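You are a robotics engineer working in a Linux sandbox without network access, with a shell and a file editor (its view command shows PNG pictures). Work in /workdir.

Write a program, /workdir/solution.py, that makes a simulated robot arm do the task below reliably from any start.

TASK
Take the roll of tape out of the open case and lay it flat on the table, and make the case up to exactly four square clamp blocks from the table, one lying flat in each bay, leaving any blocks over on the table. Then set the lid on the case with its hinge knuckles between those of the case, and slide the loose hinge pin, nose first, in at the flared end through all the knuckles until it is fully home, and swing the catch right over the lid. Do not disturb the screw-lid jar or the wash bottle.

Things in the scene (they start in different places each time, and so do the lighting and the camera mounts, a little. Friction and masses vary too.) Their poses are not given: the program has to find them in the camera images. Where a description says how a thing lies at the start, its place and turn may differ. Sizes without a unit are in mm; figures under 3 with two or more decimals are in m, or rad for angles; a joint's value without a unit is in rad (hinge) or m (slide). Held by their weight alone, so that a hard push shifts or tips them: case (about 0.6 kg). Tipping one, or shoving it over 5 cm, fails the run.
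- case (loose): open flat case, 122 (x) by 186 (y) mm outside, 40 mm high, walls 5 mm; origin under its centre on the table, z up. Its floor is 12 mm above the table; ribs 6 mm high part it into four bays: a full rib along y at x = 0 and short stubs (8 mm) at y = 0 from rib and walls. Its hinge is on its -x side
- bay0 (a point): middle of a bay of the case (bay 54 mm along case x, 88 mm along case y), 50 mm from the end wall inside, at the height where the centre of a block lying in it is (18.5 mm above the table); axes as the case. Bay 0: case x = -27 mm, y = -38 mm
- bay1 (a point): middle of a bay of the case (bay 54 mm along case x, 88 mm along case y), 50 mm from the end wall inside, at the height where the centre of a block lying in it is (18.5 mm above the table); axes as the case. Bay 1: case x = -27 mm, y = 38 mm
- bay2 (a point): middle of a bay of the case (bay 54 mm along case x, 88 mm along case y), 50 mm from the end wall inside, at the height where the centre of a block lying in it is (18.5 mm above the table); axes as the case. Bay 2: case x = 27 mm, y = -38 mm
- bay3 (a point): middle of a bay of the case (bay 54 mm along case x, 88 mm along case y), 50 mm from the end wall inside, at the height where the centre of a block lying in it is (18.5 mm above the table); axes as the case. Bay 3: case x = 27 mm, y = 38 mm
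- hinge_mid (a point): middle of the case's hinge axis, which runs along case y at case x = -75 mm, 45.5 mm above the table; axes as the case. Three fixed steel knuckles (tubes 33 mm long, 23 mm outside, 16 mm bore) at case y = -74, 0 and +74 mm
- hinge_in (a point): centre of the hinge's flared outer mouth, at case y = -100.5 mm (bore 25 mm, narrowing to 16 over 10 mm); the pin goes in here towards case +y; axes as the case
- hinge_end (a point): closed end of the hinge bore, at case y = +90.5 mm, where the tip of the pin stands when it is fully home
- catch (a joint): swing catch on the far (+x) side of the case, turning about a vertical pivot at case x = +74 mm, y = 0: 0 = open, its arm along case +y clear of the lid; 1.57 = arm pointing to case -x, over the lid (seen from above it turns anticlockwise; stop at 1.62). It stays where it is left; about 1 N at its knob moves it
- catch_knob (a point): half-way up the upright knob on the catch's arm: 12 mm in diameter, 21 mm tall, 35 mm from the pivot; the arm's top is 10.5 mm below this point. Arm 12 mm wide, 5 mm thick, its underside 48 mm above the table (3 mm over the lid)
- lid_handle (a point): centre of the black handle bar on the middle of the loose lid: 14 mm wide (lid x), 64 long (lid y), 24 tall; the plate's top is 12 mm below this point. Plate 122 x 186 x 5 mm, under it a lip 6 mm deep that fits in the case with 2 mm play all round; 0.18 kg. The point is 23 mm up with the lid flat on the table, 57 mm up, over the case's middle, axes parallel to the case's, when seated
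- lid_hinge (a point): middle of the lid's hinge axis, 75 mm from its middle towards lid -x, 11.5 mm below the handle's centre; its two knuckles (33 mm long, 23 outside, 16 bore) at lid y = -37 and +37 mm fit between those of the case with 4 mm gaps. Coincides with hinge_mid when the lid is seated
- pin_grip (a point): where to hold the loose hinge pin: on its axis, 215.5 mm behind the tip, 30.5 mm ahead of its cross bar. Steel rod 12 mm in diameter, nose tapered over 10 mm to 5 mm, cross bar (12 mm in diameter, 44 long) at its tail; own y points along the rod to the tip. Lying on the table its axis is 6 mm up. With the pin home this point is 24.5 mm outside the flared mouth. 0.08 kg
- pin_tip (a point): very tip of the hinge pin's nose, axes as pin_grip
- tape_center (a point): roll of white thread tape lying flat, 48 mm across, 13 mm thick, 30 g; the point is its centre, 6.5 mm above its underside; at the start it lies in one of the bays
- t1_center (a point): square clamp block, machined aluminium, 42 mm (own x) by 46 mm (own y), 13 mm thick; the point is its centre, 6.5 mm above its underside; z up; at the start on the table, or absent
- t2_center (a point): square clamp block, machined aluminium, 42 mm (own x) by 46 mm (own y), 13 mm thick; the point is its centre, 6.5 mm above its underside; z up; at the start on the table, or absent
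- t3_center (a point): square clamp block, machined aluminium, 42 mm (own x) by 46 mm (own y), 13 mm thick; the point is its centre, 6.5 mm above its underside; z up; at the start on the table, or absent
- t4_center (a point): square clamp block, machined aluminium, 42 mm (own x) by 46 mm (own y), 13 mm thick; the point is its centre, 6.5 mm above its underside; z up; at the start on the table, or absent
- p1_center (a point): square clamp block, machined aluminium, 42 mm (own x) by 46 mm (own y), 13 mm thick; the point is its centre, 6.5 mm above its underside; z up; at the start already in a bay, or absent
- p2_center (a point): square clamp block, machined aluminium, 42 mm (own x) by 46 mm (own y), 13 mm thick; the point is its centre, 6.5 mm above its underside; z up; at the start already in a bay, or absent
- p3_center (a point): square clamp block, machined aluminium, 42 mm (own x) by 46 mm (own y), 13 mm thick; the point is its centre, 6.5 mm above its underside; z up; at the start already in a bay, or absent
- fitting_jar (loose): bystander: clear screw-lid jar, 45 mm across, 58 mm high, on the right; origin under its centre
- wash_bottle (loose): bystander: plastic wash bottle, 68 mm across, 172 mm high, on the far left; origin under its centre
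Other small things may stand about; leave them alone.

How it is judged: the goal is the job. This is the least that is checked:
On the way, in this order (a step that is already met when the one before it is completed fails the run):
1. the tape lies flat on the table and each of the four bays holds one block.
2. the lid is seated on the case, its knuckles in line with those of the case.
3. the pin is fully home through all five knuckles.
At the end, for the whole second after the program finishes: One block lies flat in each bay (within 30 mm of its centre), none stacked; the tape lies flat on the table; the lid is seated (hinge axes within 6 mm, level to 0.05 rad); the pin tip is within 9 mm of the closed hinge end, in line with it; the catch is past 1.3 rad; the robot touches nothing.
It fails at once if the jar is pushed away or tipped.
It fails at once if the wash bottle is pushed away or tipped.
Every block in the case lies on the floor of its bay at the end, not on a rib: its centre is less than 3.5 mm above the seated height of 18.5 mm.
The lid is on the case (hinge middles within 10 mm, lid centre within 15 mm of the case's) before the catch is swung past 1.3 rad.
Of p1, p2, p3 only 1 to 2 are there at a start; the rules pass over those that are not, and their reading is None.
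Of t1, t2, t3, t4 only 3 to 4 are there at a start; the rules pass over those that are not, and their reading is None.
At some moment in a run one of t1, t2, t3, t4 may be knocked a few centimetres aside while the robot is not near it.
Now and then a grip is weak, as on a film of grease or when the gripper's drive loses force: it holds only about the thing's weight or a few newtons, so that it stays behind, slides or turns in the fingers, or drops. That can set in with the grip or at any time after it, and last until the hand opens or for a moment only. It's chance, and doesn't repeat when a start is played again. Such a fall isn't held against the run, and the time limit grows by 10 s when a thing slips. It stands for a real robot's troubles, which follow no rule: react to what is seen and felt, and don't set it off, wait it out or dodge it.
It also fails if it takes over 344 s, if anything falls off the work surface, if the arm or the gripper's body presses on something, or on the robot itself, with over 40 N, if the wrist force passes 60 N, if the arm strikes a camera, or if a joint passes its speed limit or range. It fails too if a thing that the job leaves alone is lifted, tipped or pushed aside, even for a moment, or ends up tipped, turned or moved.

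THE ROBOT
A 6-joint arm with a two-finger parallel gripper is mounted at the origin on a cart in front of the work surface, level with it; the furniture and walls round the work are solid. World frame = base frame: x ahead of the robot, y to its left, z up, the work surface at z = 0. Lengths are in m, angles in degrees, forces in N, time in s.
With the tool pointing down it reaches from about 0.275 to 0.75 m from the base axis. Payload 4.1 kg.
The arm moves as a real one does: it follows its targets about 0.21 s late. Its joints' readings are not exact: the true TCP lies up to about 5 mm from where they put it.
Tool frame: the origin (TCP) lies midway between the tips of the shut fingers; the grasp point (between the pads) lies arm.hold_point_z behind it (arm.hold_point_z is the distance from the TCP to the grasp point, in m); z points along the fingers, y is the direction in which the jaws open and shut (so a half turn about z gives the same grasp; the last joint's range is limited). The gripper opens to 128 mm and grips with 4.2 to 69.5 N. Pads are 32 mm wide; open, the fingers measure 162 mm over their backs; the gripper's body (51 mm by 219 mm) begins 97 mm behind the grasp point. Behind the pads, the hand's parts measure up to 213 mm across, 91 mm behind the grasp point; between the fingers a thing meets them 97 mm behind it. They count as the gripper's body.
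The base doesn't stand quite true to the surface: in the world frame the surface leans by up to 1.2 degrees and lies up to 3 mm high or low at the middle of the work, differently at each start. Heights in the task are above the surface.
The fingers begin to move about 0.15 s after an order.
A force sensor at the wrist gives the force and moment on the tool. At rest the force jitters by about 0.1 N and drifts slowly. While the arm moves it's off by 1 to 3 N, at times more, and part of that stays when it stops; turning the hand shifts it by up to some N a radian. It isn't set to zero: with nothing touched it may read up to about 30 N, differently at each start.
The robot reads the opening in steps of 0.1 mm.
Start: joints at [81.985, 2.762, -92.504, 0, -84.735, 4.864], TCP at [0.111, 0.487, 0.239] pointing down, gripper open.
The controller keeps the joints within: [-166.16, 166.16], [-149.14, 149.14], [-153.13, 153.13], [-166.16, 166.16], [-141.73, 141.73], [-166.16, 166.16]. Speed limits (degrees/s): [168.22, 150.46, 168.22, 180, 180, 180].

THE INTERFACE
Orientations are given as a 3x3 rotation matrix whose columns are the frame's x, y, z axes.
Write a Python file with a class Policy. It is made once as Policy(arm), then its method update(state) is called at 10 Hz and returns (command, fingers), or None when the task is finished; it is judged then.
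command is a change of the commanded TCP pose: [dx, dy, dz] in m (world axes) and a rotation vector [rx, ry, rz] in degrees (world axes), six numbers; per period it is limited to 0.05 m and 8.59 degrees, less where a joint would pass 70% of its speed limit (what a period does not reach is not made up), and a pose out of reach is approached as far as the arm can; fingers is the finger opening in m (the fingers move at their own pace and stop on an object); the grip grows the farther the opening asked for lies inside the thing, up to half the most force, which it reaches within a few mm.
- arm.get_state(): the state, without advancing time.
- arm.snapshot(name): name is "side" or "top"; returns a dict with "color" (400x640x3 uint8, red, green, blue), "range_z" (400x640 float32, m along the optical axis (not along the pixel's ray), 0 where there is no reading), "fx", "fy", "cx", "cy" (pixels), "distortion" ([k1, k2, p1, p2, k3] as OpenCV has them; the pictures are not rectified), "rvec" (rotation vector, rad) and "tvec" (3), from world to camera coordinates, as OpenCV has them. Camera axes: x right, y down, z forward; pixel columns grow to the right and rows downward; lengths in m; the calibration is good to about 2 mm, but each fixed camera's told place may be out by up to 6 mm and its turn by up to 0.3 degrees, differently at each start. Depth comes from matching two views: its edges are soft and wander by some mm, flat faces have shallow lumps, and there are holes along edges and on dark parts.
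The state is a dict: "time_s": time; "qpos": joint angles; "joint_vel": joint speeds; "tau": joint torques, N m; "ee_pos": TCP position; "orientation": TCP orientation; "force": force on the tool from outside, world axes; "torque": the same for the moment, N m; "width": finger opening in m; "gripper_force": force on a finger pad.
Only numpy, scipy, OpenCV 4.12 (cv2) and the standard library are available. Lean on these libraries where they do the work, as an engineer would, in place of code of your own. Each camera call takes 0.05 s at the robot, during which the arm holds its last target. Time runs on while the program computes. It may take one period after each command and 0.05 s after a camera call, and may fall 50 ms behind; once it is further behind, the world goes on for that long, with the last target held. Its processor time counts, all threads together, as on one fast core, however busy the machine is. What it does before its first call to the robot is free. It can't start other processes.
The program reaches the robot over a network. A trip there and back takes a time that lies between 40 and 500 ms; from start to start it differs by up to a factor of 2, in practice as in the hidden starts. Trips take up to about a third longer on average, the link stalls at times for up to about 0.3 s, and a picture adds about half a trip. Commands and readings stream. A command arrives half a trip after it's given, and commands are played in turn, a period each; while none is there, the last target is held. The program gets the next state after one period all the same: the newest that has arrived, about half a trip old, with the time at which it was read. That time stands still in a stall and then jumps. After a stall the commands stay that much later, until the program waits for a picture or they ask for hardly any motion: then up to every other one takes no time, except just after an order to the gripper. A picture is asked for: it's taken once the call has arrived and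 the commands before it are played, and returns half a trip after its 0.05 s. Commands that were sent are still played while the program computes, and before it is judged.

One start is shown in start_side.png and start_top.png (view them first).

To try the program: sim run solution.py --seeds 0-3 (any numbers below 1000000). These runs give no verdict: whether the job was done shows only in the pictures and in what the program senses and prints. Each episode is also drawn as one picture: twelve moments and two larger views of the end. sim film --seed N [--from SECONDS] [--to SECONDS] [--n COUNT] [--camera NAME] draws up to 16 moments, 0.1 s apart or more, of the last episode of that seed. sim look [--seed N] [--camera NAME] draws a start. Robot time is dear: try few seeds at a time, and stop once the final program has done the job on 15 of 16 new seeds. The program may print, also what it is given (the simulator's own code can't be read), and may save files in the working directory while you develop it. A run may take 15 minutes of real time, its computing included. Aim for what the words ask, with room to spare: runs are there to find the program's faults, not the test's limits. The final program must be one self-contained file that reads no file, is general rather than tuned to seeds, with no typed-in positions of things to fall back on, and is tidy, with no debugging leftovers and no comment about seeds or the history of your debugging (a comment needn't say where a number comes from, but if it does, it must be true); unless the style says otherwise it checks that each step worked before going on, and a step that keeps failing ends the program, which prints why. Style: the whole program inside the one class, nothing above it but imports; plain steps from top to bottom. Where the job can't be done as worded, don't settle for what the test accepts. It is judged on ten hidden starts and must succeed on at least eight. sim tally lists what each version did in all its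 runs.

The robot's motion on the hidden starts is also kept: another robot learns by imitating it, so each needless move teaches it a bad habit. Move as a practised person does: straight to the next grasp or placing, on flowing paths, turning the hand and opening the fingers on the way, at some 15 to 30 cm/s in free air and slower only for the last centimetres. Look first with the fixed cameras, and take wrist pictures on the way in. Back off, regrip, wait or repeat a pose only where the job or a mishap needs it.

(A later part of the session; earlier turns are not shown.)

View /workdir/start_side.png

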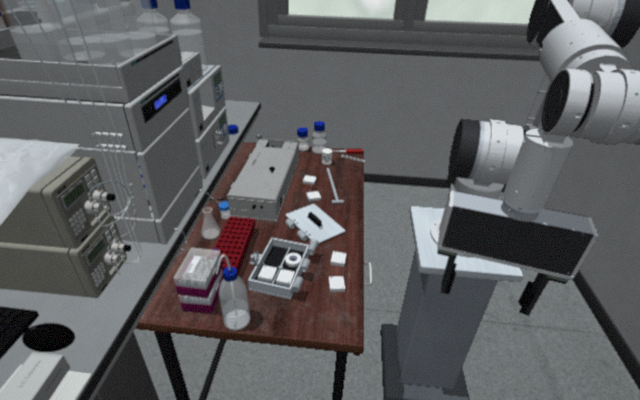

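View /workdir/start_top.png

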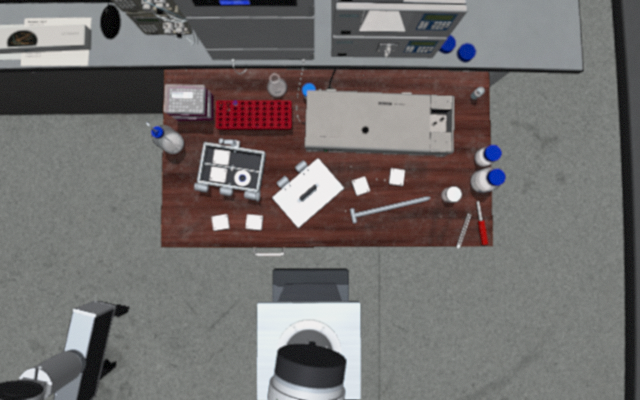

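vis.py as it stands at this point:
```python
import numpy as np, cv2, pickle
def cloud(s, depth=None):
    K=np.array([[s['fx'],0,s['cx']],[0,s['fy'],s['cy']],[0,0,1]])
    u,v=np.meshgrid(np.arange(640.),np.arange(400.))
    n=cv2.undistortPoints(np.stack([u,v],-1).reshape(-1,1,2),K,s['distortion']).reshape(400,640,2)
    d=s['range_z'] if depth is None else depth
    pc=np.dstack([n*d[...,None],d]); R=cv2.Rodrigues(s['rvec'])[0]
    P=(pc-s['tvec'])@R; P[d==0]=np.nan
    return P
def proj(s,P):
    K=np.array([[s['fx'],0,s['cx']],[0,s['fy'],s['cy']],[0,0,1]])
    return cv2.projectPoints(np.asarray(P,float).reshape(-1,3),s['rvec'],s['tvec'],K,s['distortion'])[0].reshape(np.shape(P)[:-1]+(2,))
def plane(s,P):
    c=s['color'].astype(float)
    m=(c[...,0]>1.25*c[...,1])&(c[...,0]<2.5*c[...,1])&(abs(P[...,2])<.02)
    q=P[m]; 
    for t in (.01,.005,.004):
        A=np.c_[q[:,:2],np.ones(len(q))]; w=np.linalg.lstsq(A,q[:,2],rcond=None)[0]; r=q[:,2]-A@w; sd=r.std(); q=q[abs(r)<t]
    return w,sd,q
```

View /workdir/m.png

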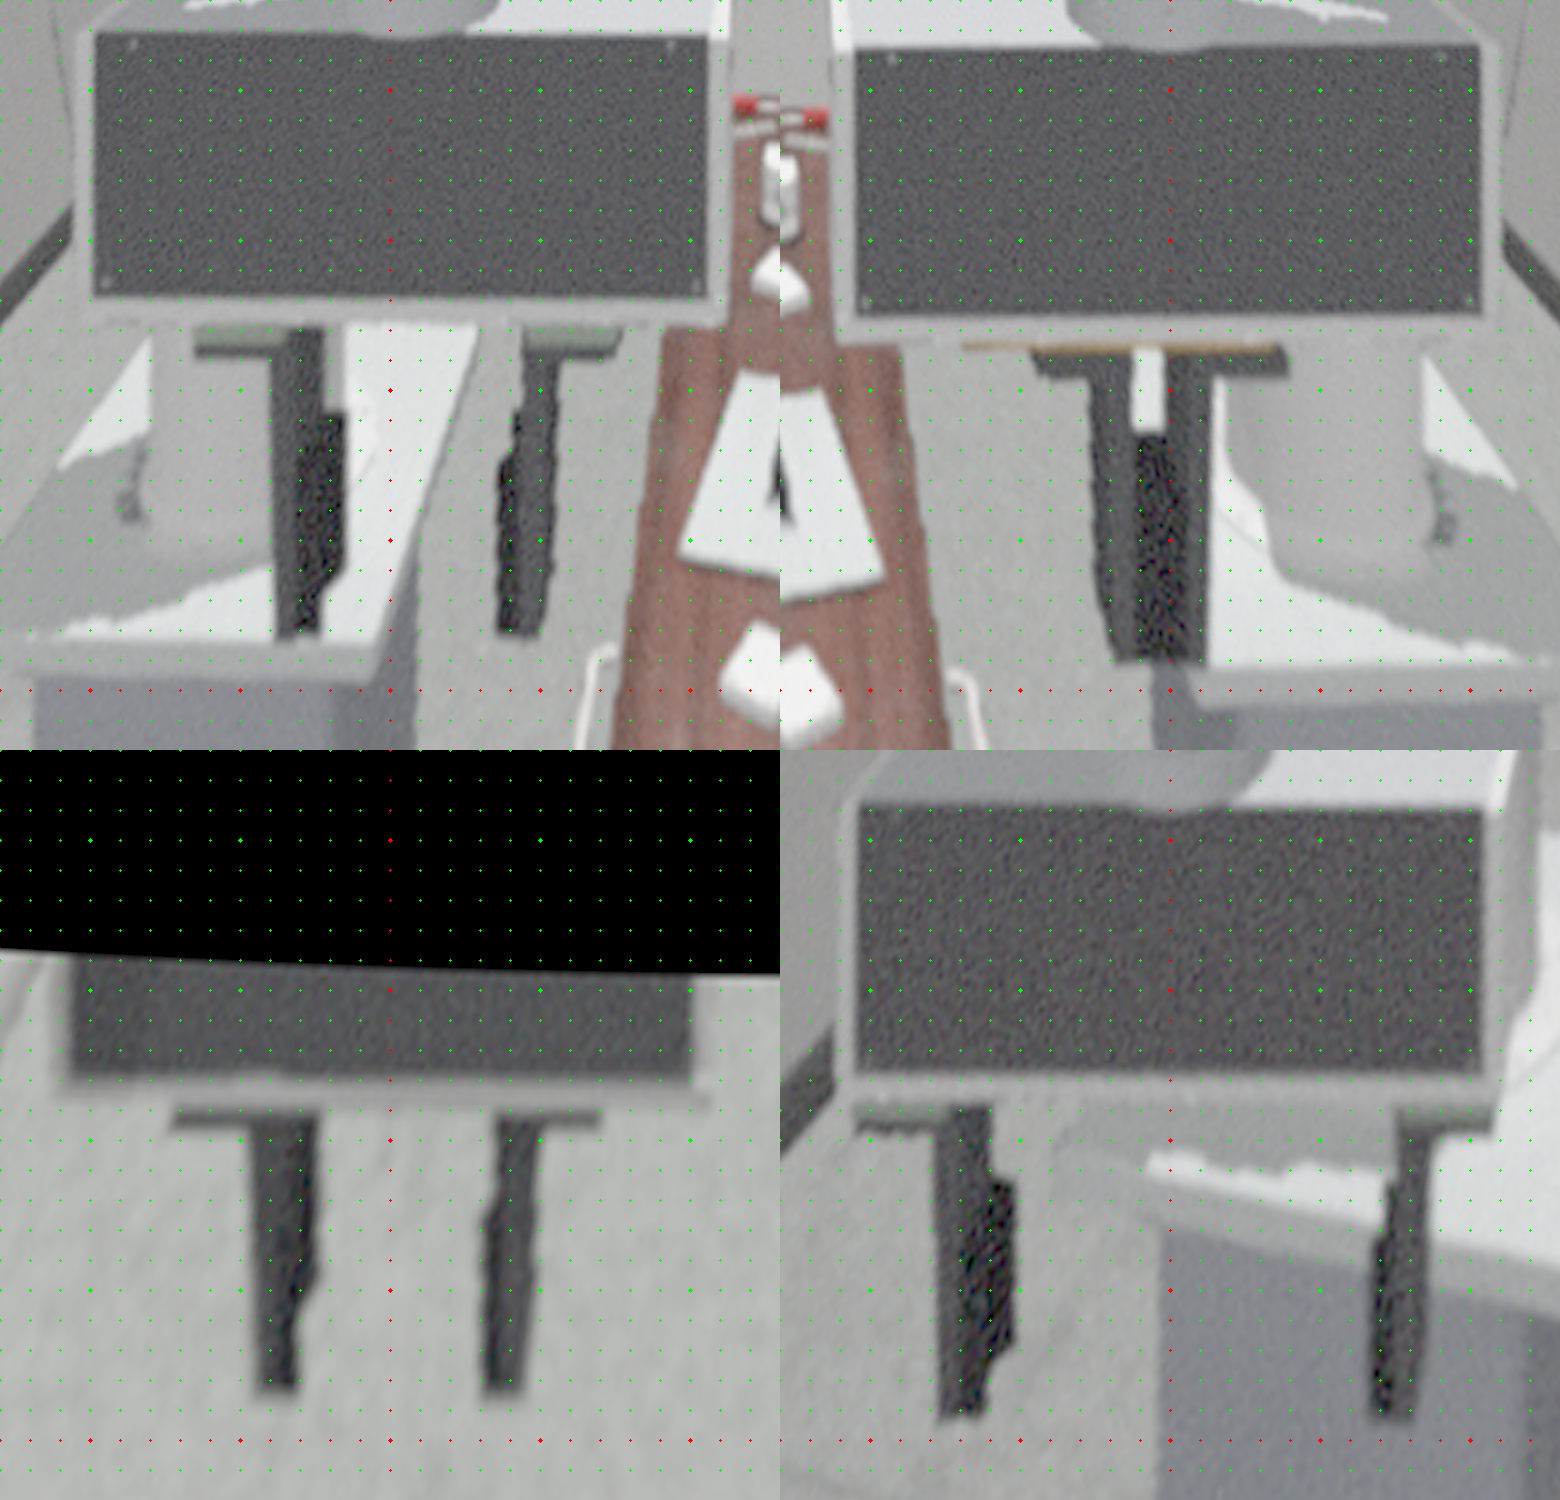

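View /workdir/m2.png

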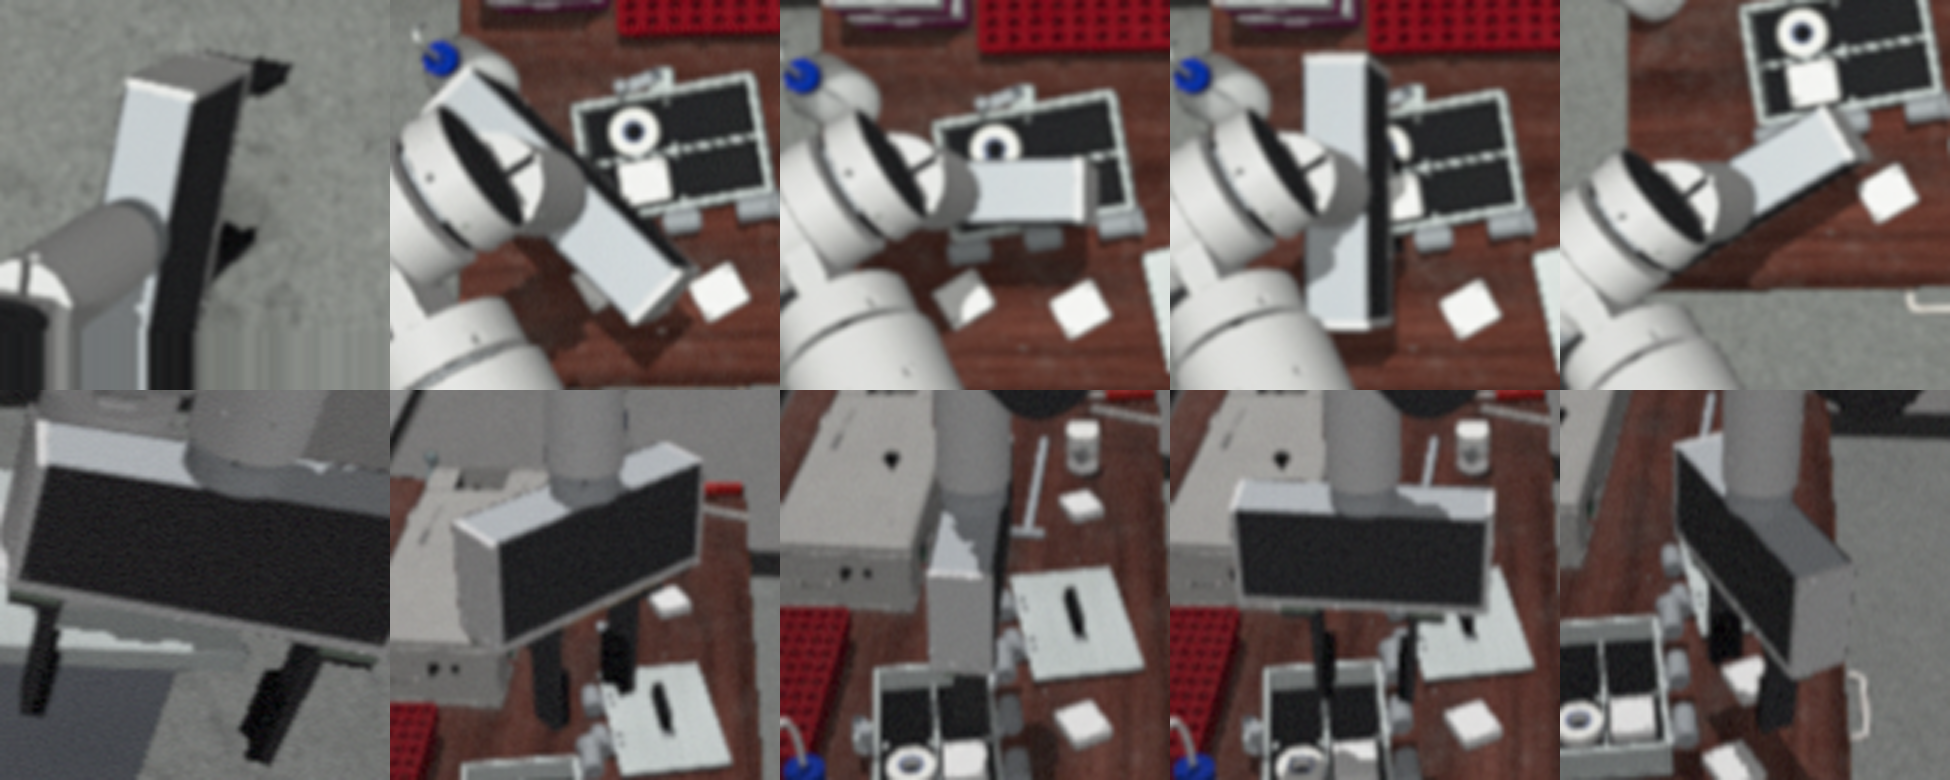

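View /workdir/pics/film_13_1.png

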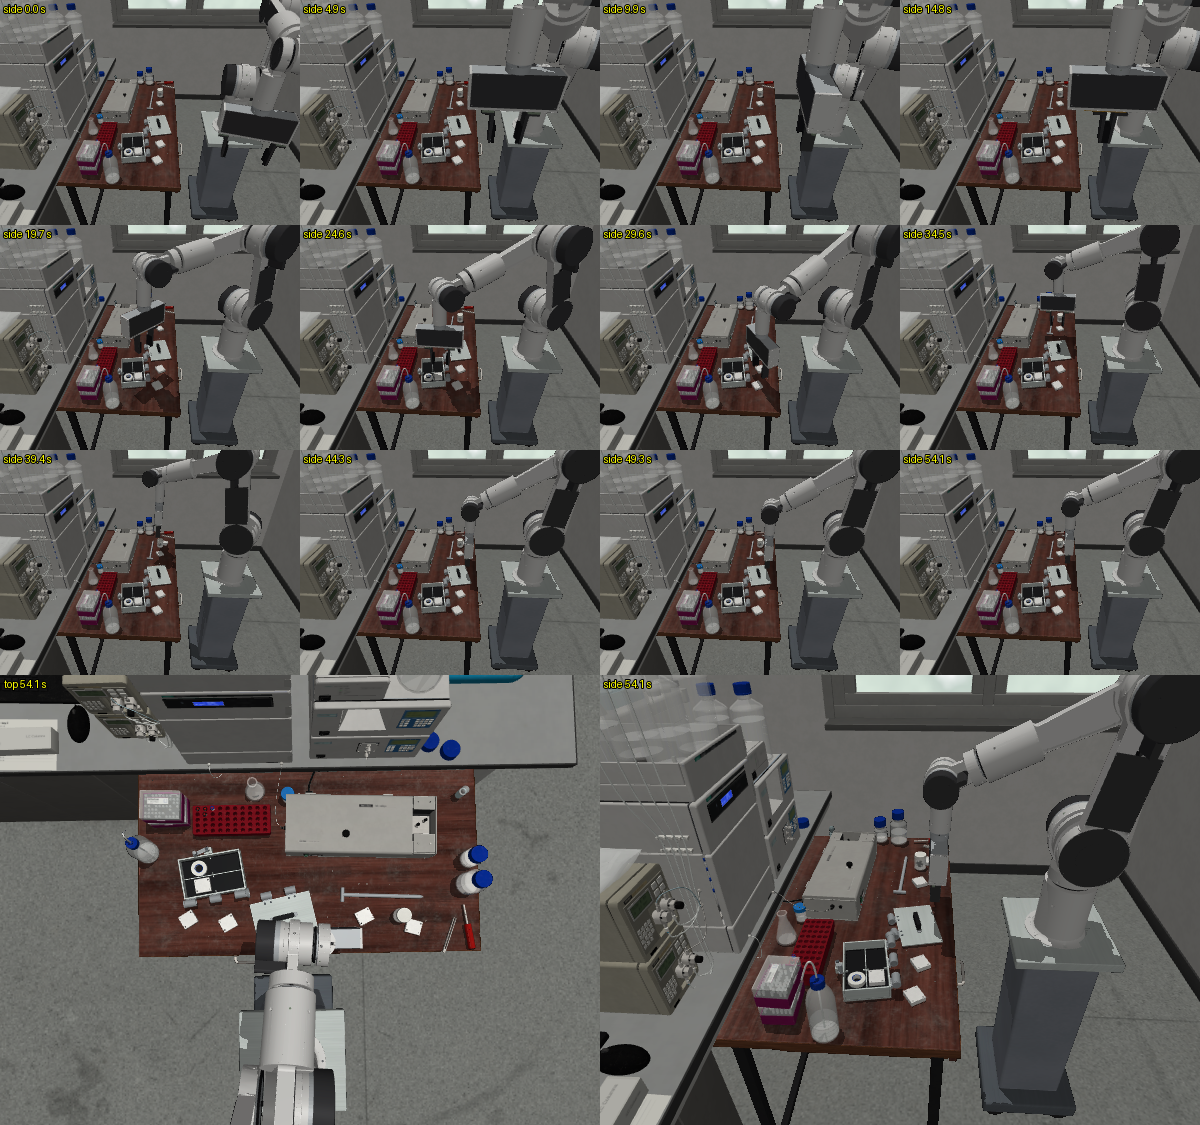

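```bash
cd /workdir; cat > t2.py <<'E'
from vis import *
o=[]
for i in (0,2,4,5,7,8,9,10):
    d=pickle.load(open(f'data/s{i}.pkl','rb'))
    s=d['side'][0]; c=np.mean([x['color'] for x in d['side']],0).astype('u1')
    u=proj(s,[.56,.32,.07])
    o.append(cv2.resize(cv2.getRectSubPix(c[...,::-1].copy(),(120,130),tuple(u)),None,fx=4,fy=4,interpolation=cv2.INTER_CUBIC))
    for n in d:
        s=d[n][0];P=cloud(s); w,_,_=plane(s,P); P[...,2]-=P[...,:2]@w[:2]+w[2]; P=P[np.isfinite(P[...,0])]*1e3
        b=P[(abs(P[:,0]-720)<40)&(abs(P[:,1]+150)<100)]
        print(i,n,'box',np.median(b[:,2]).round(),end=' ')
        b=P[(abs(P[:,0]-610)<75)&(abs(P[:,1]-410)<90)]
        for z in range(100,220,15):
            q=b[(b[:,2]>z)&(b[:,2]<z+15)]
            if len(q)>2: print(z,np.percentile(q[:,:2],[2,98],axis=0).T.ravel().astype(int),end=' ')
        print()
cv2.imwrite('m.png',np.vstack([np.hstack(o[:4]),np.hstack(o[4:])]))
E
python3 t2.py
```

View /workdir/m.png

```text
0 top box 96.0 100 [598 650 340 402] 115 [600 648 342 403] 130 [605 642 346 392] 145 [609 640 353 392] 160 [611 635 357 385] 175 [622 632 369 376] 
0 side box 95.0 100 [589 651 370 415] 115 [591 646 365 410] 130 [595 641 346 405] 145 [602 631 336 395] 160 [604 630 363 394] 175 [612 620 372 382] 
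2 top box 96.0 100 [614 667 394 432] 115 [615 667 394 443] 130 [621 665 399 432] 145 [627 659 404 439] 160 [631 654 404 430] 175 [635 648 419 425] 
2 side box 95.0 100 [615 668 406 463] 115 [617 672 412 460] 130 [622 669 406 455] 145 [631 662 402 445] 160 [634 659 405 443] 175 [639 649 418 432] 
4 top box 95.0 100 [620 677 389 420] 115 [621 674 390 430] 130 [622 667 395 430] 145 [629 665 401 425] 160 [632 660 410 434] 175 [636 652 424 435] 
4 side box 96.0 100 [623 683 400 457] 115 [626 681 359 454] 130 [631 676 357 451] 145 [640 671 361 442] 160 [644 668 375 443] 175 [654 664 379 427] 
5 top box 97.0 100 [611 674 379 420] 115 [615 665 382 424] 130 [619 664 388 422] 145 [625 663 396 425] 160 [629 657 397 417] 175 [638 651 402 412] 
5 side box 97.0 100 [611 671 405 449] 115 [613 667 400 445] 130 [618 662 397 441] 145 [625 663 341 432] 160 [627 661 368 428] 175 [637 659 366 413] 
7 top box 97.0 100 [610 666 388 429] 115 [613 665 389 432] 130 [616 659 396 436] 145 [616 654 406 435] 160 [616 648 409 431] 175 [615 643 413 431] 
7 side box 97.0 100 [607 673 378 456] 115 [609 672 351 454] 130 [614 660 396 450] 145 [621 655 397 444] 160 [625 652 380 443] 175 [637 647 393 428] 
8 top box 96.0 100 [605 661 391 428] 115 [607 659 393 435] 130 [608 653 396 439] 145 [617 647 395 433] 160 [620 645 395 427] 175 [628 640 395 421] 
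8 side box 95.0 100 [603 660 395 451] 115 [605 660 401 448] 130 [608 656 389 443] 145 [616 649 383 436] 160 [620 650 366 432] 175 [630 648 368 421] 190 [639 643 376 397] 
9 top box 96.0 100 [635 680 387 450] 115 [638 683 389 442] 130 [642 682 395 433] 145 [646 682 404 434] 160 [657 679 408 431] 175 [663 674 413 424] 
9 side box 95.0 100 [630 681 411 459] 115 [633 682 405 458] 130 [638 683 412 453] 145 [646 678 399 445] 160 [651 680 413 448] 175 [657 673 426 451] 190 [662 667 436 447] 
10 top box 96.0 100 [624 682 390 452] 115 [625 675 389 444] 130 [628 673 392 429] 145 [633 668 396 434] 160 [637 663 399 429] 175 [648 660 414 422] 
10 side box 98.0 100 [622 683 404 462] 115 [624 683 412 459] 130 [630 676 413 454] 145 [637 675 366 443] 160 [640 672 375 439] 175 [648 684 369 431]
```

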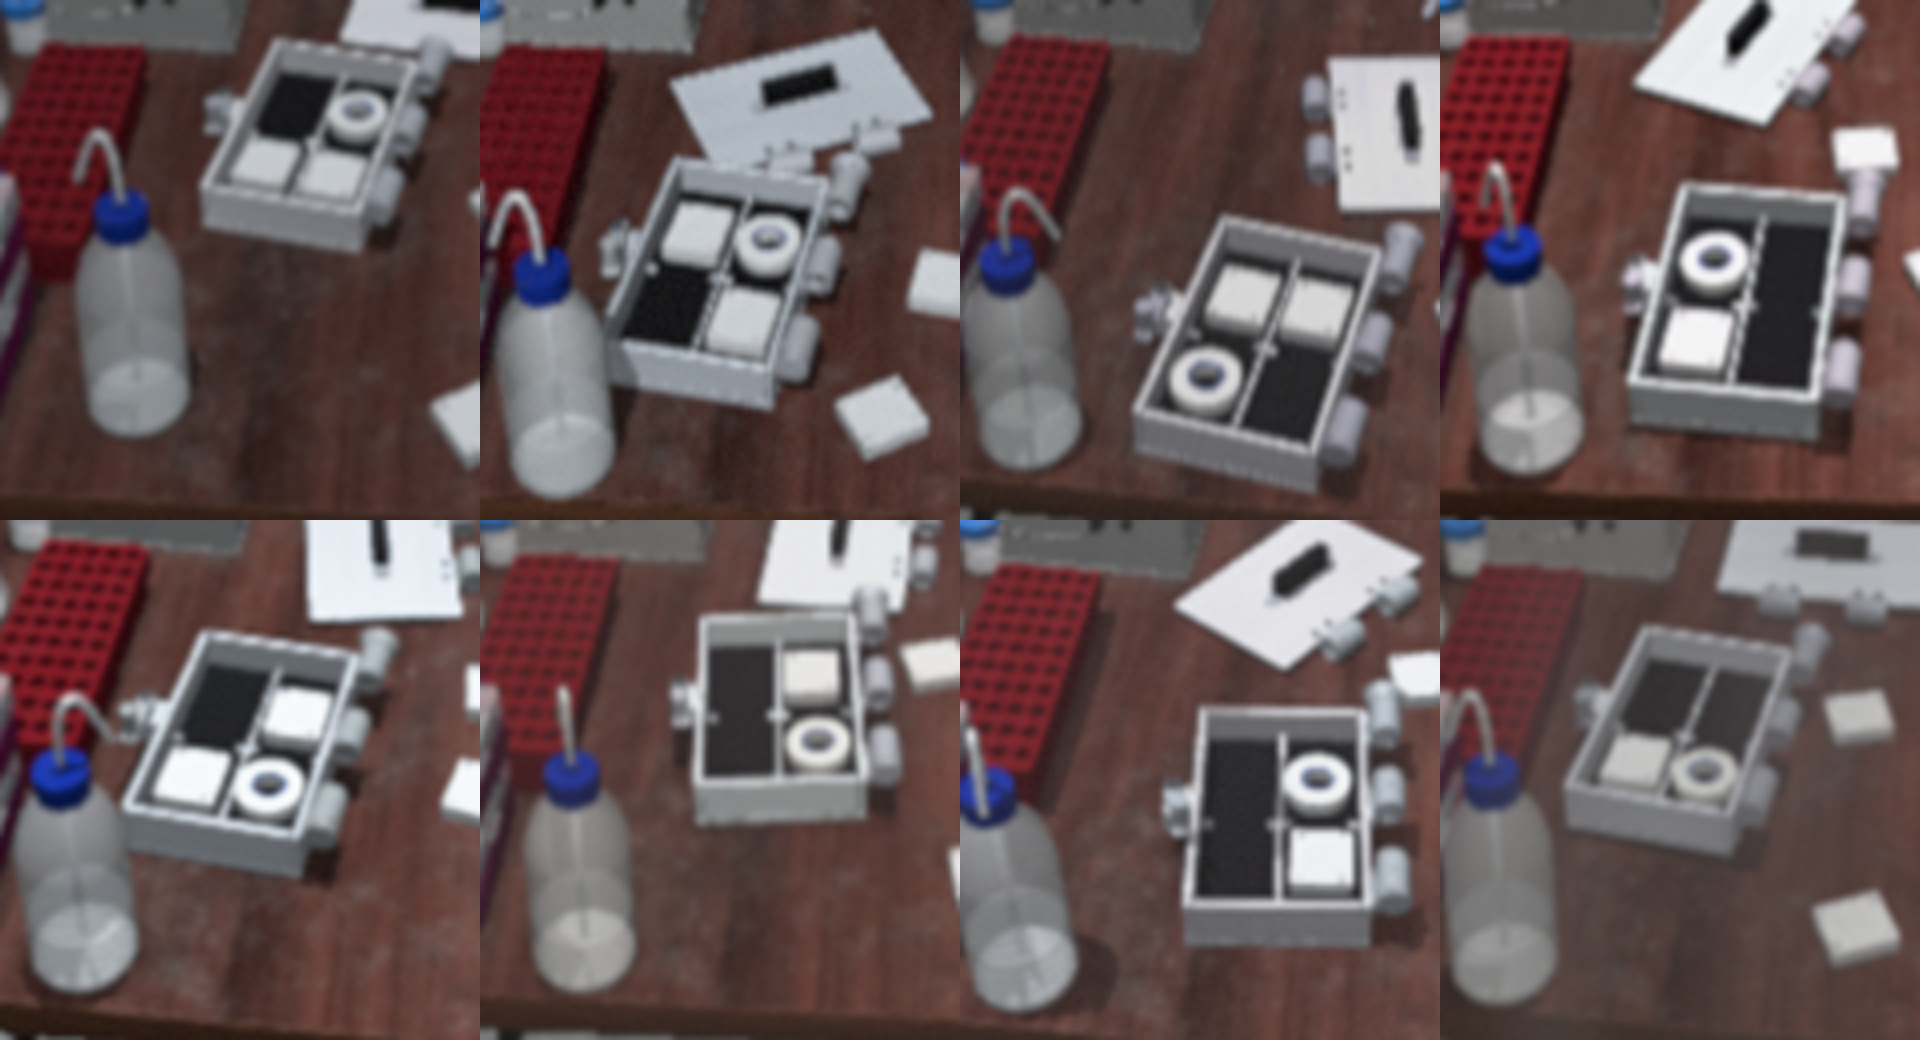

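```bash
cd /workdir; cat > per.py <<'E'
from types import SimpleNamespace as Record

import cv2
import numpy as np
from scipy import ndimage
from scipy.optimize import least_squares
from scipy.spatial.transform import Rotation


class Per:
    def __init__(self, arm):
        self.arm = arm
        self.cameras = {}
        box = self.box_edges
        self.case_knuckles = np.vstack([box(23, 33, 45.5, -75, y) for y in (-74, 0, 74)])
        self.case_rim = np.vstack([box(122, 186, 40), box(112, 176, 40, dark=True)])
        self.lid_knuckles = np.vstack([box(23, 33, 11.5, -75, y) for y in (-37, 37)])
        self.lid_plate = box(122, 186, 11)
        self.lid_handle = box(14, 64, 35, dark=True)
        self.pin_edges = np.vstack([
            self.edges([(6, -22, 0), (6, 205, 0), (2.5, 215.5, 0), (-2.5, 215.5, 0), (-6, 205, 0), (-6, -22, 0)]),
            self.edges([(-9, -24.5, 0), (-22, -24.5, 0), (-22, -36.5, 0), (22, -36.5, 0), (22, -24.5, 0), (9, -24.5, 0)])])
        self.block_edges = box(42, 46, 13)
        turn = np.linspace(0, 2 * np.pi, 37)
        self.tape_edges = self.edges(np.c_[24 * np.cos(turn), 24 * np.sin(turn), np.full(37, 13)])

    @staticmethod
    def frame(x=0, y=0, z=0, yaw=0, about_x=0, about_y=0):
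        pose = np.eye(4)
        pose[:3, :3] = Rotation.from_euler("ZXY", [yaw, about_x, about_y], degrees=True).as_matrix()
        pose[:3, 3] = x, y, z
        return pose

    @staticmethod
    def apply(pose, points):
        return np.asarray(points, float) @ pose[:3, :3].T + pose[:3, 3]

    @staticmethod
    def yaw(pose):
        return np.degrees(np.arctan2(pose[1, 0], pose[0, 0]))

    @staticmethod
    def edges(corners, face=(0, 0, 1)):
        rows = []
        corners = np.asarray(corners, float)
        for a, b in zip(corners, corners[1:]):
            length = np.linalg.norm(b - a)
            for share in np.linspace(0, 1, max(3, int(length / 4) + 1))[1:-1]:
                rows.append([a + share * (b - a), (b - a) / length, face])
        return np.array(rows, float)

    def box_edges(self, width, length, z, x=0, y=0, dark=False):
        corners = [(x + i * width / 2, y + j * length / 2, z) for i, j in ((1, -1), (1, 1), (-1, 1), (-1, -1), (1, -1))]
        return self.edges(corners[::-1] if dark else corners)

    def picture(self, name):
        shot = self.arm.snapshot(name)
        depth = shot["range_z"] * 1000
        red, green, _ = cv2.split(shot["color"].astype(np.float32))
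        redness = cv2.blur(red, (3, 3)) / (cv2.blur(green, (3, 3)) + 1)
        if name not in self.cameras:
            self.cameras[name] = self.level_camera(shot, depth, (redness > 1.2) & (redness < 2.5))
        nearest = cv2.erode(np.where(depth > 0, depth, np.float32(1e4)), np.ones((3, 3)))
        return Record(camera=self.cameras[name], grey=green, redness=redness, depth=depth, nearest=nearest, color=shot['color'])

    def level_camera(self, shot, depth, wood):
        matrix = np.array([[shot["fx"], 0, shot["cx"]], [0, shot["fy"], shot["cy"]], [0, 0, 1]])
        pixels = np.indices(depth.shape, float)[::-1].reshape(2, -1).T
        rays = cv2.undistortPoints(pixels[:, None].copy(), matrix, shot["distortion"]).reshape(*depth.shape, 2)
        rays = np.dstack([rays, np.ones(depth.shape)])
        told = np.eye(4)
        told[:3, :3], told[:3, 3] = cv2.Rodrigues(shot["rvec"])[0], shot["tvec"] * 1000
        told = np.linalg.inv(told)
        wood = ndimage.binary_erosion(wood, iterations=3) & (depth > 0)
        points = self.apply(told, rays[wood] * depth[wood, None])
        terms, plane = np.c_[points[:, :2], np.ones(len(points))], np.zeros(3)
        for band in (30, 12, 7, 6):
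            flat = abs(points[:, 2] - terms @ plane) < band
            plane = np.linalg.lstsq(terms[flat], points[flat, 2], rcond=None)[0]
        table = self.frame(0, 0, plane[2], 0, np.degrees(plane[1]), -np.degrees(plane[0]))
        pose = np.linalg.inv(table) @ told
        wood_points = self.apply(np.linalg.inv(table), points[flat])[:, :2]
        return Record(matrix=matrix, distortion=shot["distortion"], rays=rays, pose=pose, table=table, wood=wood_points)

    def project(self, camera, points):
        local = (points - camera.pose[:3, 3]) @ camera.pose[:3, :3]
        return cv2.projectPoints(local.reshape(-1, 3), np.zeros(3), np.zeros(3), camera.matrix, camera.distortion)[0][:, 0]

    def cloud(self, picture):
        return self.apply(picture.camera.pose, picture.camera.rays * cv2.medianBlur(picture.depth, 3)[..., None])

    @staticmethod
    def sample(image, pixels):
        return ndimage.map_coordinates(image, [pixels[..., 1], pixels[..., 0]], order=1, mode="nearest")

    def outline(self, camera, model, pose):
        points = self.apply(pose, model[:, 0])
        pixels = self.project(camera, points)
        along = self.project(camera, points + model[:, 1] @ pose[:3, :3].T) - pixels
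        along /= np.linalg.norm(along, axis=1, keepdims=True)
        return pixels, np.c_[along[:, 1], -along[:, 0]]

    def in_view(self, picture, model, pose):
        camera = picture.camera
        points = self.apply(pose, model[:, 0])
        sight = points - camera.pose[:3, 3]
        facing = -np.sum(sight * (model[:, 2] @ pose[:3, :3].T), axis=1) / np.linalg.norm(sight, axis=1)
        pixels = self.project(camera, points)
        inside = np.all((pixels > 4) & (pixels < np.array(picture.grey.shape[::-1]) - 5), axis=1)
        unhidden = self.sample(picture.nearest, pixels.round()) > sight @ camera.pose[:3, 2] - 35
        return model[(facing > 0.25) & inside & unhidden]

    def match_edges(self, picture, model, pose, reach):
        model = self.in_view(picture, model, pose)
        if len(model) < 5:
            return None
        pixels, normals = self.outline(picture.camera, model, pose)
        steps = np.arange(-1.5 * reach - 2, 1.5 * reach + 2.1, 0.25)
        line = pixels[:, None] + steps[:, None] * normals[:, None]
        bright, dark = (self.sample(picture.grey, line + side * normals[:, None]) for side in (0.7, -0.7))
        rise = bright - dark
        contrast = rise / (bright + dark + 20)
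        shifts = np.mgrid[-reach:reach + 0.1:0.5, -reach:reach + 0.1:0.5].reshape(2, -1)
        index = np.rint((normals @ shifts - steps[0]) * 4).astype(int)
        scores = np.take_along_axis(np.tanh(5 * contrast), index, 1).mean(0) - 0.003 * np.hypot(*shifts)
        near = abs(steps - steps[index[:, scores.argmax()], None]) <= 1.5
        peak = np.where(near, rise, -1).argmax(1)
        rows = np.arange(len(model))
        weight = np.clip(rise - 0.6 * rise[rows, peak, None], 1e-6, None) * (abs(steps - steps[peak, None]) <= 1.25)
        offset = weight @ steps / weight.sum(1)
        good = contrast[rows, peak] > 0.06
        if not good.any():
            return None
        return Record(camera=picture.camera, points=model[good, 0], normals=normals[good], shown=len(model),
                      pixels=(pixels + offset[:, None] * normals)[good])

    def fit(self, pictures, model, pose, spread=(10, 10, 0, 10, 0, 0), reach=3):
        spread = np.array(spread, float)
        for reach in (reach, 1):
            matches = [m for m in (self.match_edges(p, model, pose, reach) for p in pictures) if m]
            if not matches:
                return Record(pose=pose, support=0, seen=0, matches=[])
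            def errors(change):
                moved = pose @ self.frame(*(change * spread))
                return np.concatenate([np.sum((self.project(m.camera, self.apply(moved, m.points)) - m.pixels) * m.normals, axis=1) for m in matches] + [0.5 * change])
            result = least_squares(errors, np.zeros(6), loss="soft_l1", f_scale=0.4, ftol=1e-4)
            pose = pose @ self.frame(*(result.x * spread))
        agree = np.sum(abs(result.fun[:-6]) < 1)
        return Record(pose=pose, support=agree / sum(m.shown for m in matches), seen=agree / len(model), cost=result.cost / len(result.fun), matches=matches, res=result.fun[:-6])

    def survey(self, top):
        points = self.cloud(top)
        low, high = np.percentile(top.camera.wood, [0.2, 99.8], axis=0)
        top.on_table = np.all((points[..., :2] > low - 25) & (points[..., :2] < high + 25), axis=2)
        things = top.on_table & (top.redness < 1.2) & (points[..., 2] < 85) & (points[..., 2] > -5)
        things |= top.on_table & (top.redness < 1.4) & (points[..., 2] < 85) & (points[..., 2] > 9)
        things = ndimage.binary_fill_holes(things)
        scale = top.camera.pose[2, 3] / top.camera.matrix[0, 0]
        top.inset = cv2.distanceTransform(things.astype(np.uint8), cv2.DIST_L2, 5) * scale
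        top.points = points

    def search(self, top, model, where, yaws, z=None):
        """Yields poses, best first."""
        rows, columns = np.nonzero(where)
        if not len(rows): return
        camera = top.camera
        level = np.median(model[:, 0, 2])
        log = np.log(top.grey + 10)
        scores = []
        for yaw in yaws:
            pose = self.frame(*camera.pose[:2, 3], 0, yaw)
            pixels, normals = self.outline(camera, model, pose)
            pixels -= self.project(camera, self.apply(pose, [0, 0, level]))
            bright, dark = (log.take((rows * log.shape[1] + columns)[:, None] + np.rint(pixels + side * normals).astype(int) @ [1, log.shape[1]], mode="clip") for side in (0.9, -1.2))
            scores.append(np.clip(bright - dark, -0.6, 0.6).mean(1) / 0.6)
        score, turn = np.max(scores, 0), np.argmax(scores, 0)
        while score.max() > 0.4:
            best = score.argmax()
            row, column = rows[best], columns[best]
            height = np.median(top.points[row - 5:row + 6, column - 5:column + 6, 2]) if z is None else z + level
            ray = camera.pose[:3, :3] @ camera.rays[row, column]
            x, y, _ = camera.pose[:3, 3] + ray * (height - camera.pose[2, 3]) / ray[2]
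            yield score[best], self.frame(x, y, height - level, yaws[turn[best]])
            score[np.hypot(rows - row, columns - column) < 10] = 0
E
cat > t3.py <<'E'
from per import *
import pickle,time
np.set_printoptions(precision=2,suppress=True,linewidth=200)
class A:
    def __init__(s,d): s.d=d
    def snapshot(s,n): return s.d[n][0]
def v(P): return np.r_[P[:3,3],Rotation.from_matrix(P[:3,:3]).as_euler('ZXY',degrees=True)]
ims=[]
if __name__=='__main__':
  for i in range(12):
    d=pickle.load(open(f'data/s{i}.pkl','rb')); p=Per(A(d)); t=time.process_time()
    top,side=p.picture('top'),p.picture('side'); p.survey(top); t1=time.process_time()
    found=[]
    for nm,ms,mf,wh,z in (('case',np.vstack([p.case_rim,p.case_knuckles])[::3],p.case_rim,top.inset>48,0),('lid',np.vstack([p.lid_plate[::3],p.lid_knuckles,p.lid_handle]),p.lid_plate,top.inset>48,0),('pin',p.pin_edges[::2],p.pin_edges,(top.inset>4)&(top.inset<13)&(top.points[...,2]<16),6)):
        sc,P=next(p.search(top,ms,wh,np.arange(0,360,3 if nm!='pin' else 2),z)); f=p.fit([top],mf,P)
        print(i,nm,round(sc,2),v(f.pose)[:4],round(f.support,2),round(f.res.mean(),2),round(f.res.std(),2)); found.append((mf,f.pose))
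    white=cv2.erode(((top.grey>80)).astype('u1'),np.ones((7,7)))>0
    for sc,P in p.search(top,p.block_edges,(top.inset>15)&white&(top.points[...,2]<50),np.arange(0,180,6)):
        f=p.fit([top],p.block_edges,P); g=p.fit([top],p.block_edges,f.pose@p.frame(yaw=90),reach=1); h=p.fit([top],p.tape_edges,P)
        print('   blk',round(sc,2),v(f.pose)[:4],v(np.linalg.inv(found[0][1])@f.pose)[:4],np.array([f.support,g.support,h.support,f.cost*100,g.cost*100,h.cost*100]));found.append((p.block_edges,f.pose))
    for sc,P in list(p.search(top,p.tape_edges,(top.inset>15)&~white,[0]))[:2]:
        f=p.fit([top],p.tape_edges,P);print('   tape',round(sc,2),v(np.linalg.inv(found[0][1])@f.pose)[:3],f.support);found.append((p.tape_edges,f.pose))
    t2=time.process_time()
    for nm,(m,P) in zip(['case','lid','pin','b','b','b'],found):
        f=p.fit([side],m,P,reach=6); print('      side',nm,(v(f.pose)-v(P))[[0,1,3]],round(f.support,2))
    print('      knuckles',v(np.linalg.inv(found[0][1])@p.fit([top],p.case_knuckles,found[0][1]).pose)[[0,1,3]],'cpu',t1-t,t2-t1)
    im=cv2.resize(top.color[120:260,140:510,::-1],None,fx=2,fy=2,interpolation=cv2.INTER_CUBIC)
    for m,P in found:
        for u in (p.outline(top.camera,m,P)[0]-[140,120]+.5)*2: cv2.circle(im,tuple(u.astype(int)),0,(0,255,0))
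    ims.append(im)
  cv2.imwrite('m.png',np.vstack([np.hstack(ims[i:i+2]) for i in range(0,12,2)]))
E
OMP_NUM_THREADS=1 OPENBLAS_NUM_THREADS=1 python3 t3.py
```

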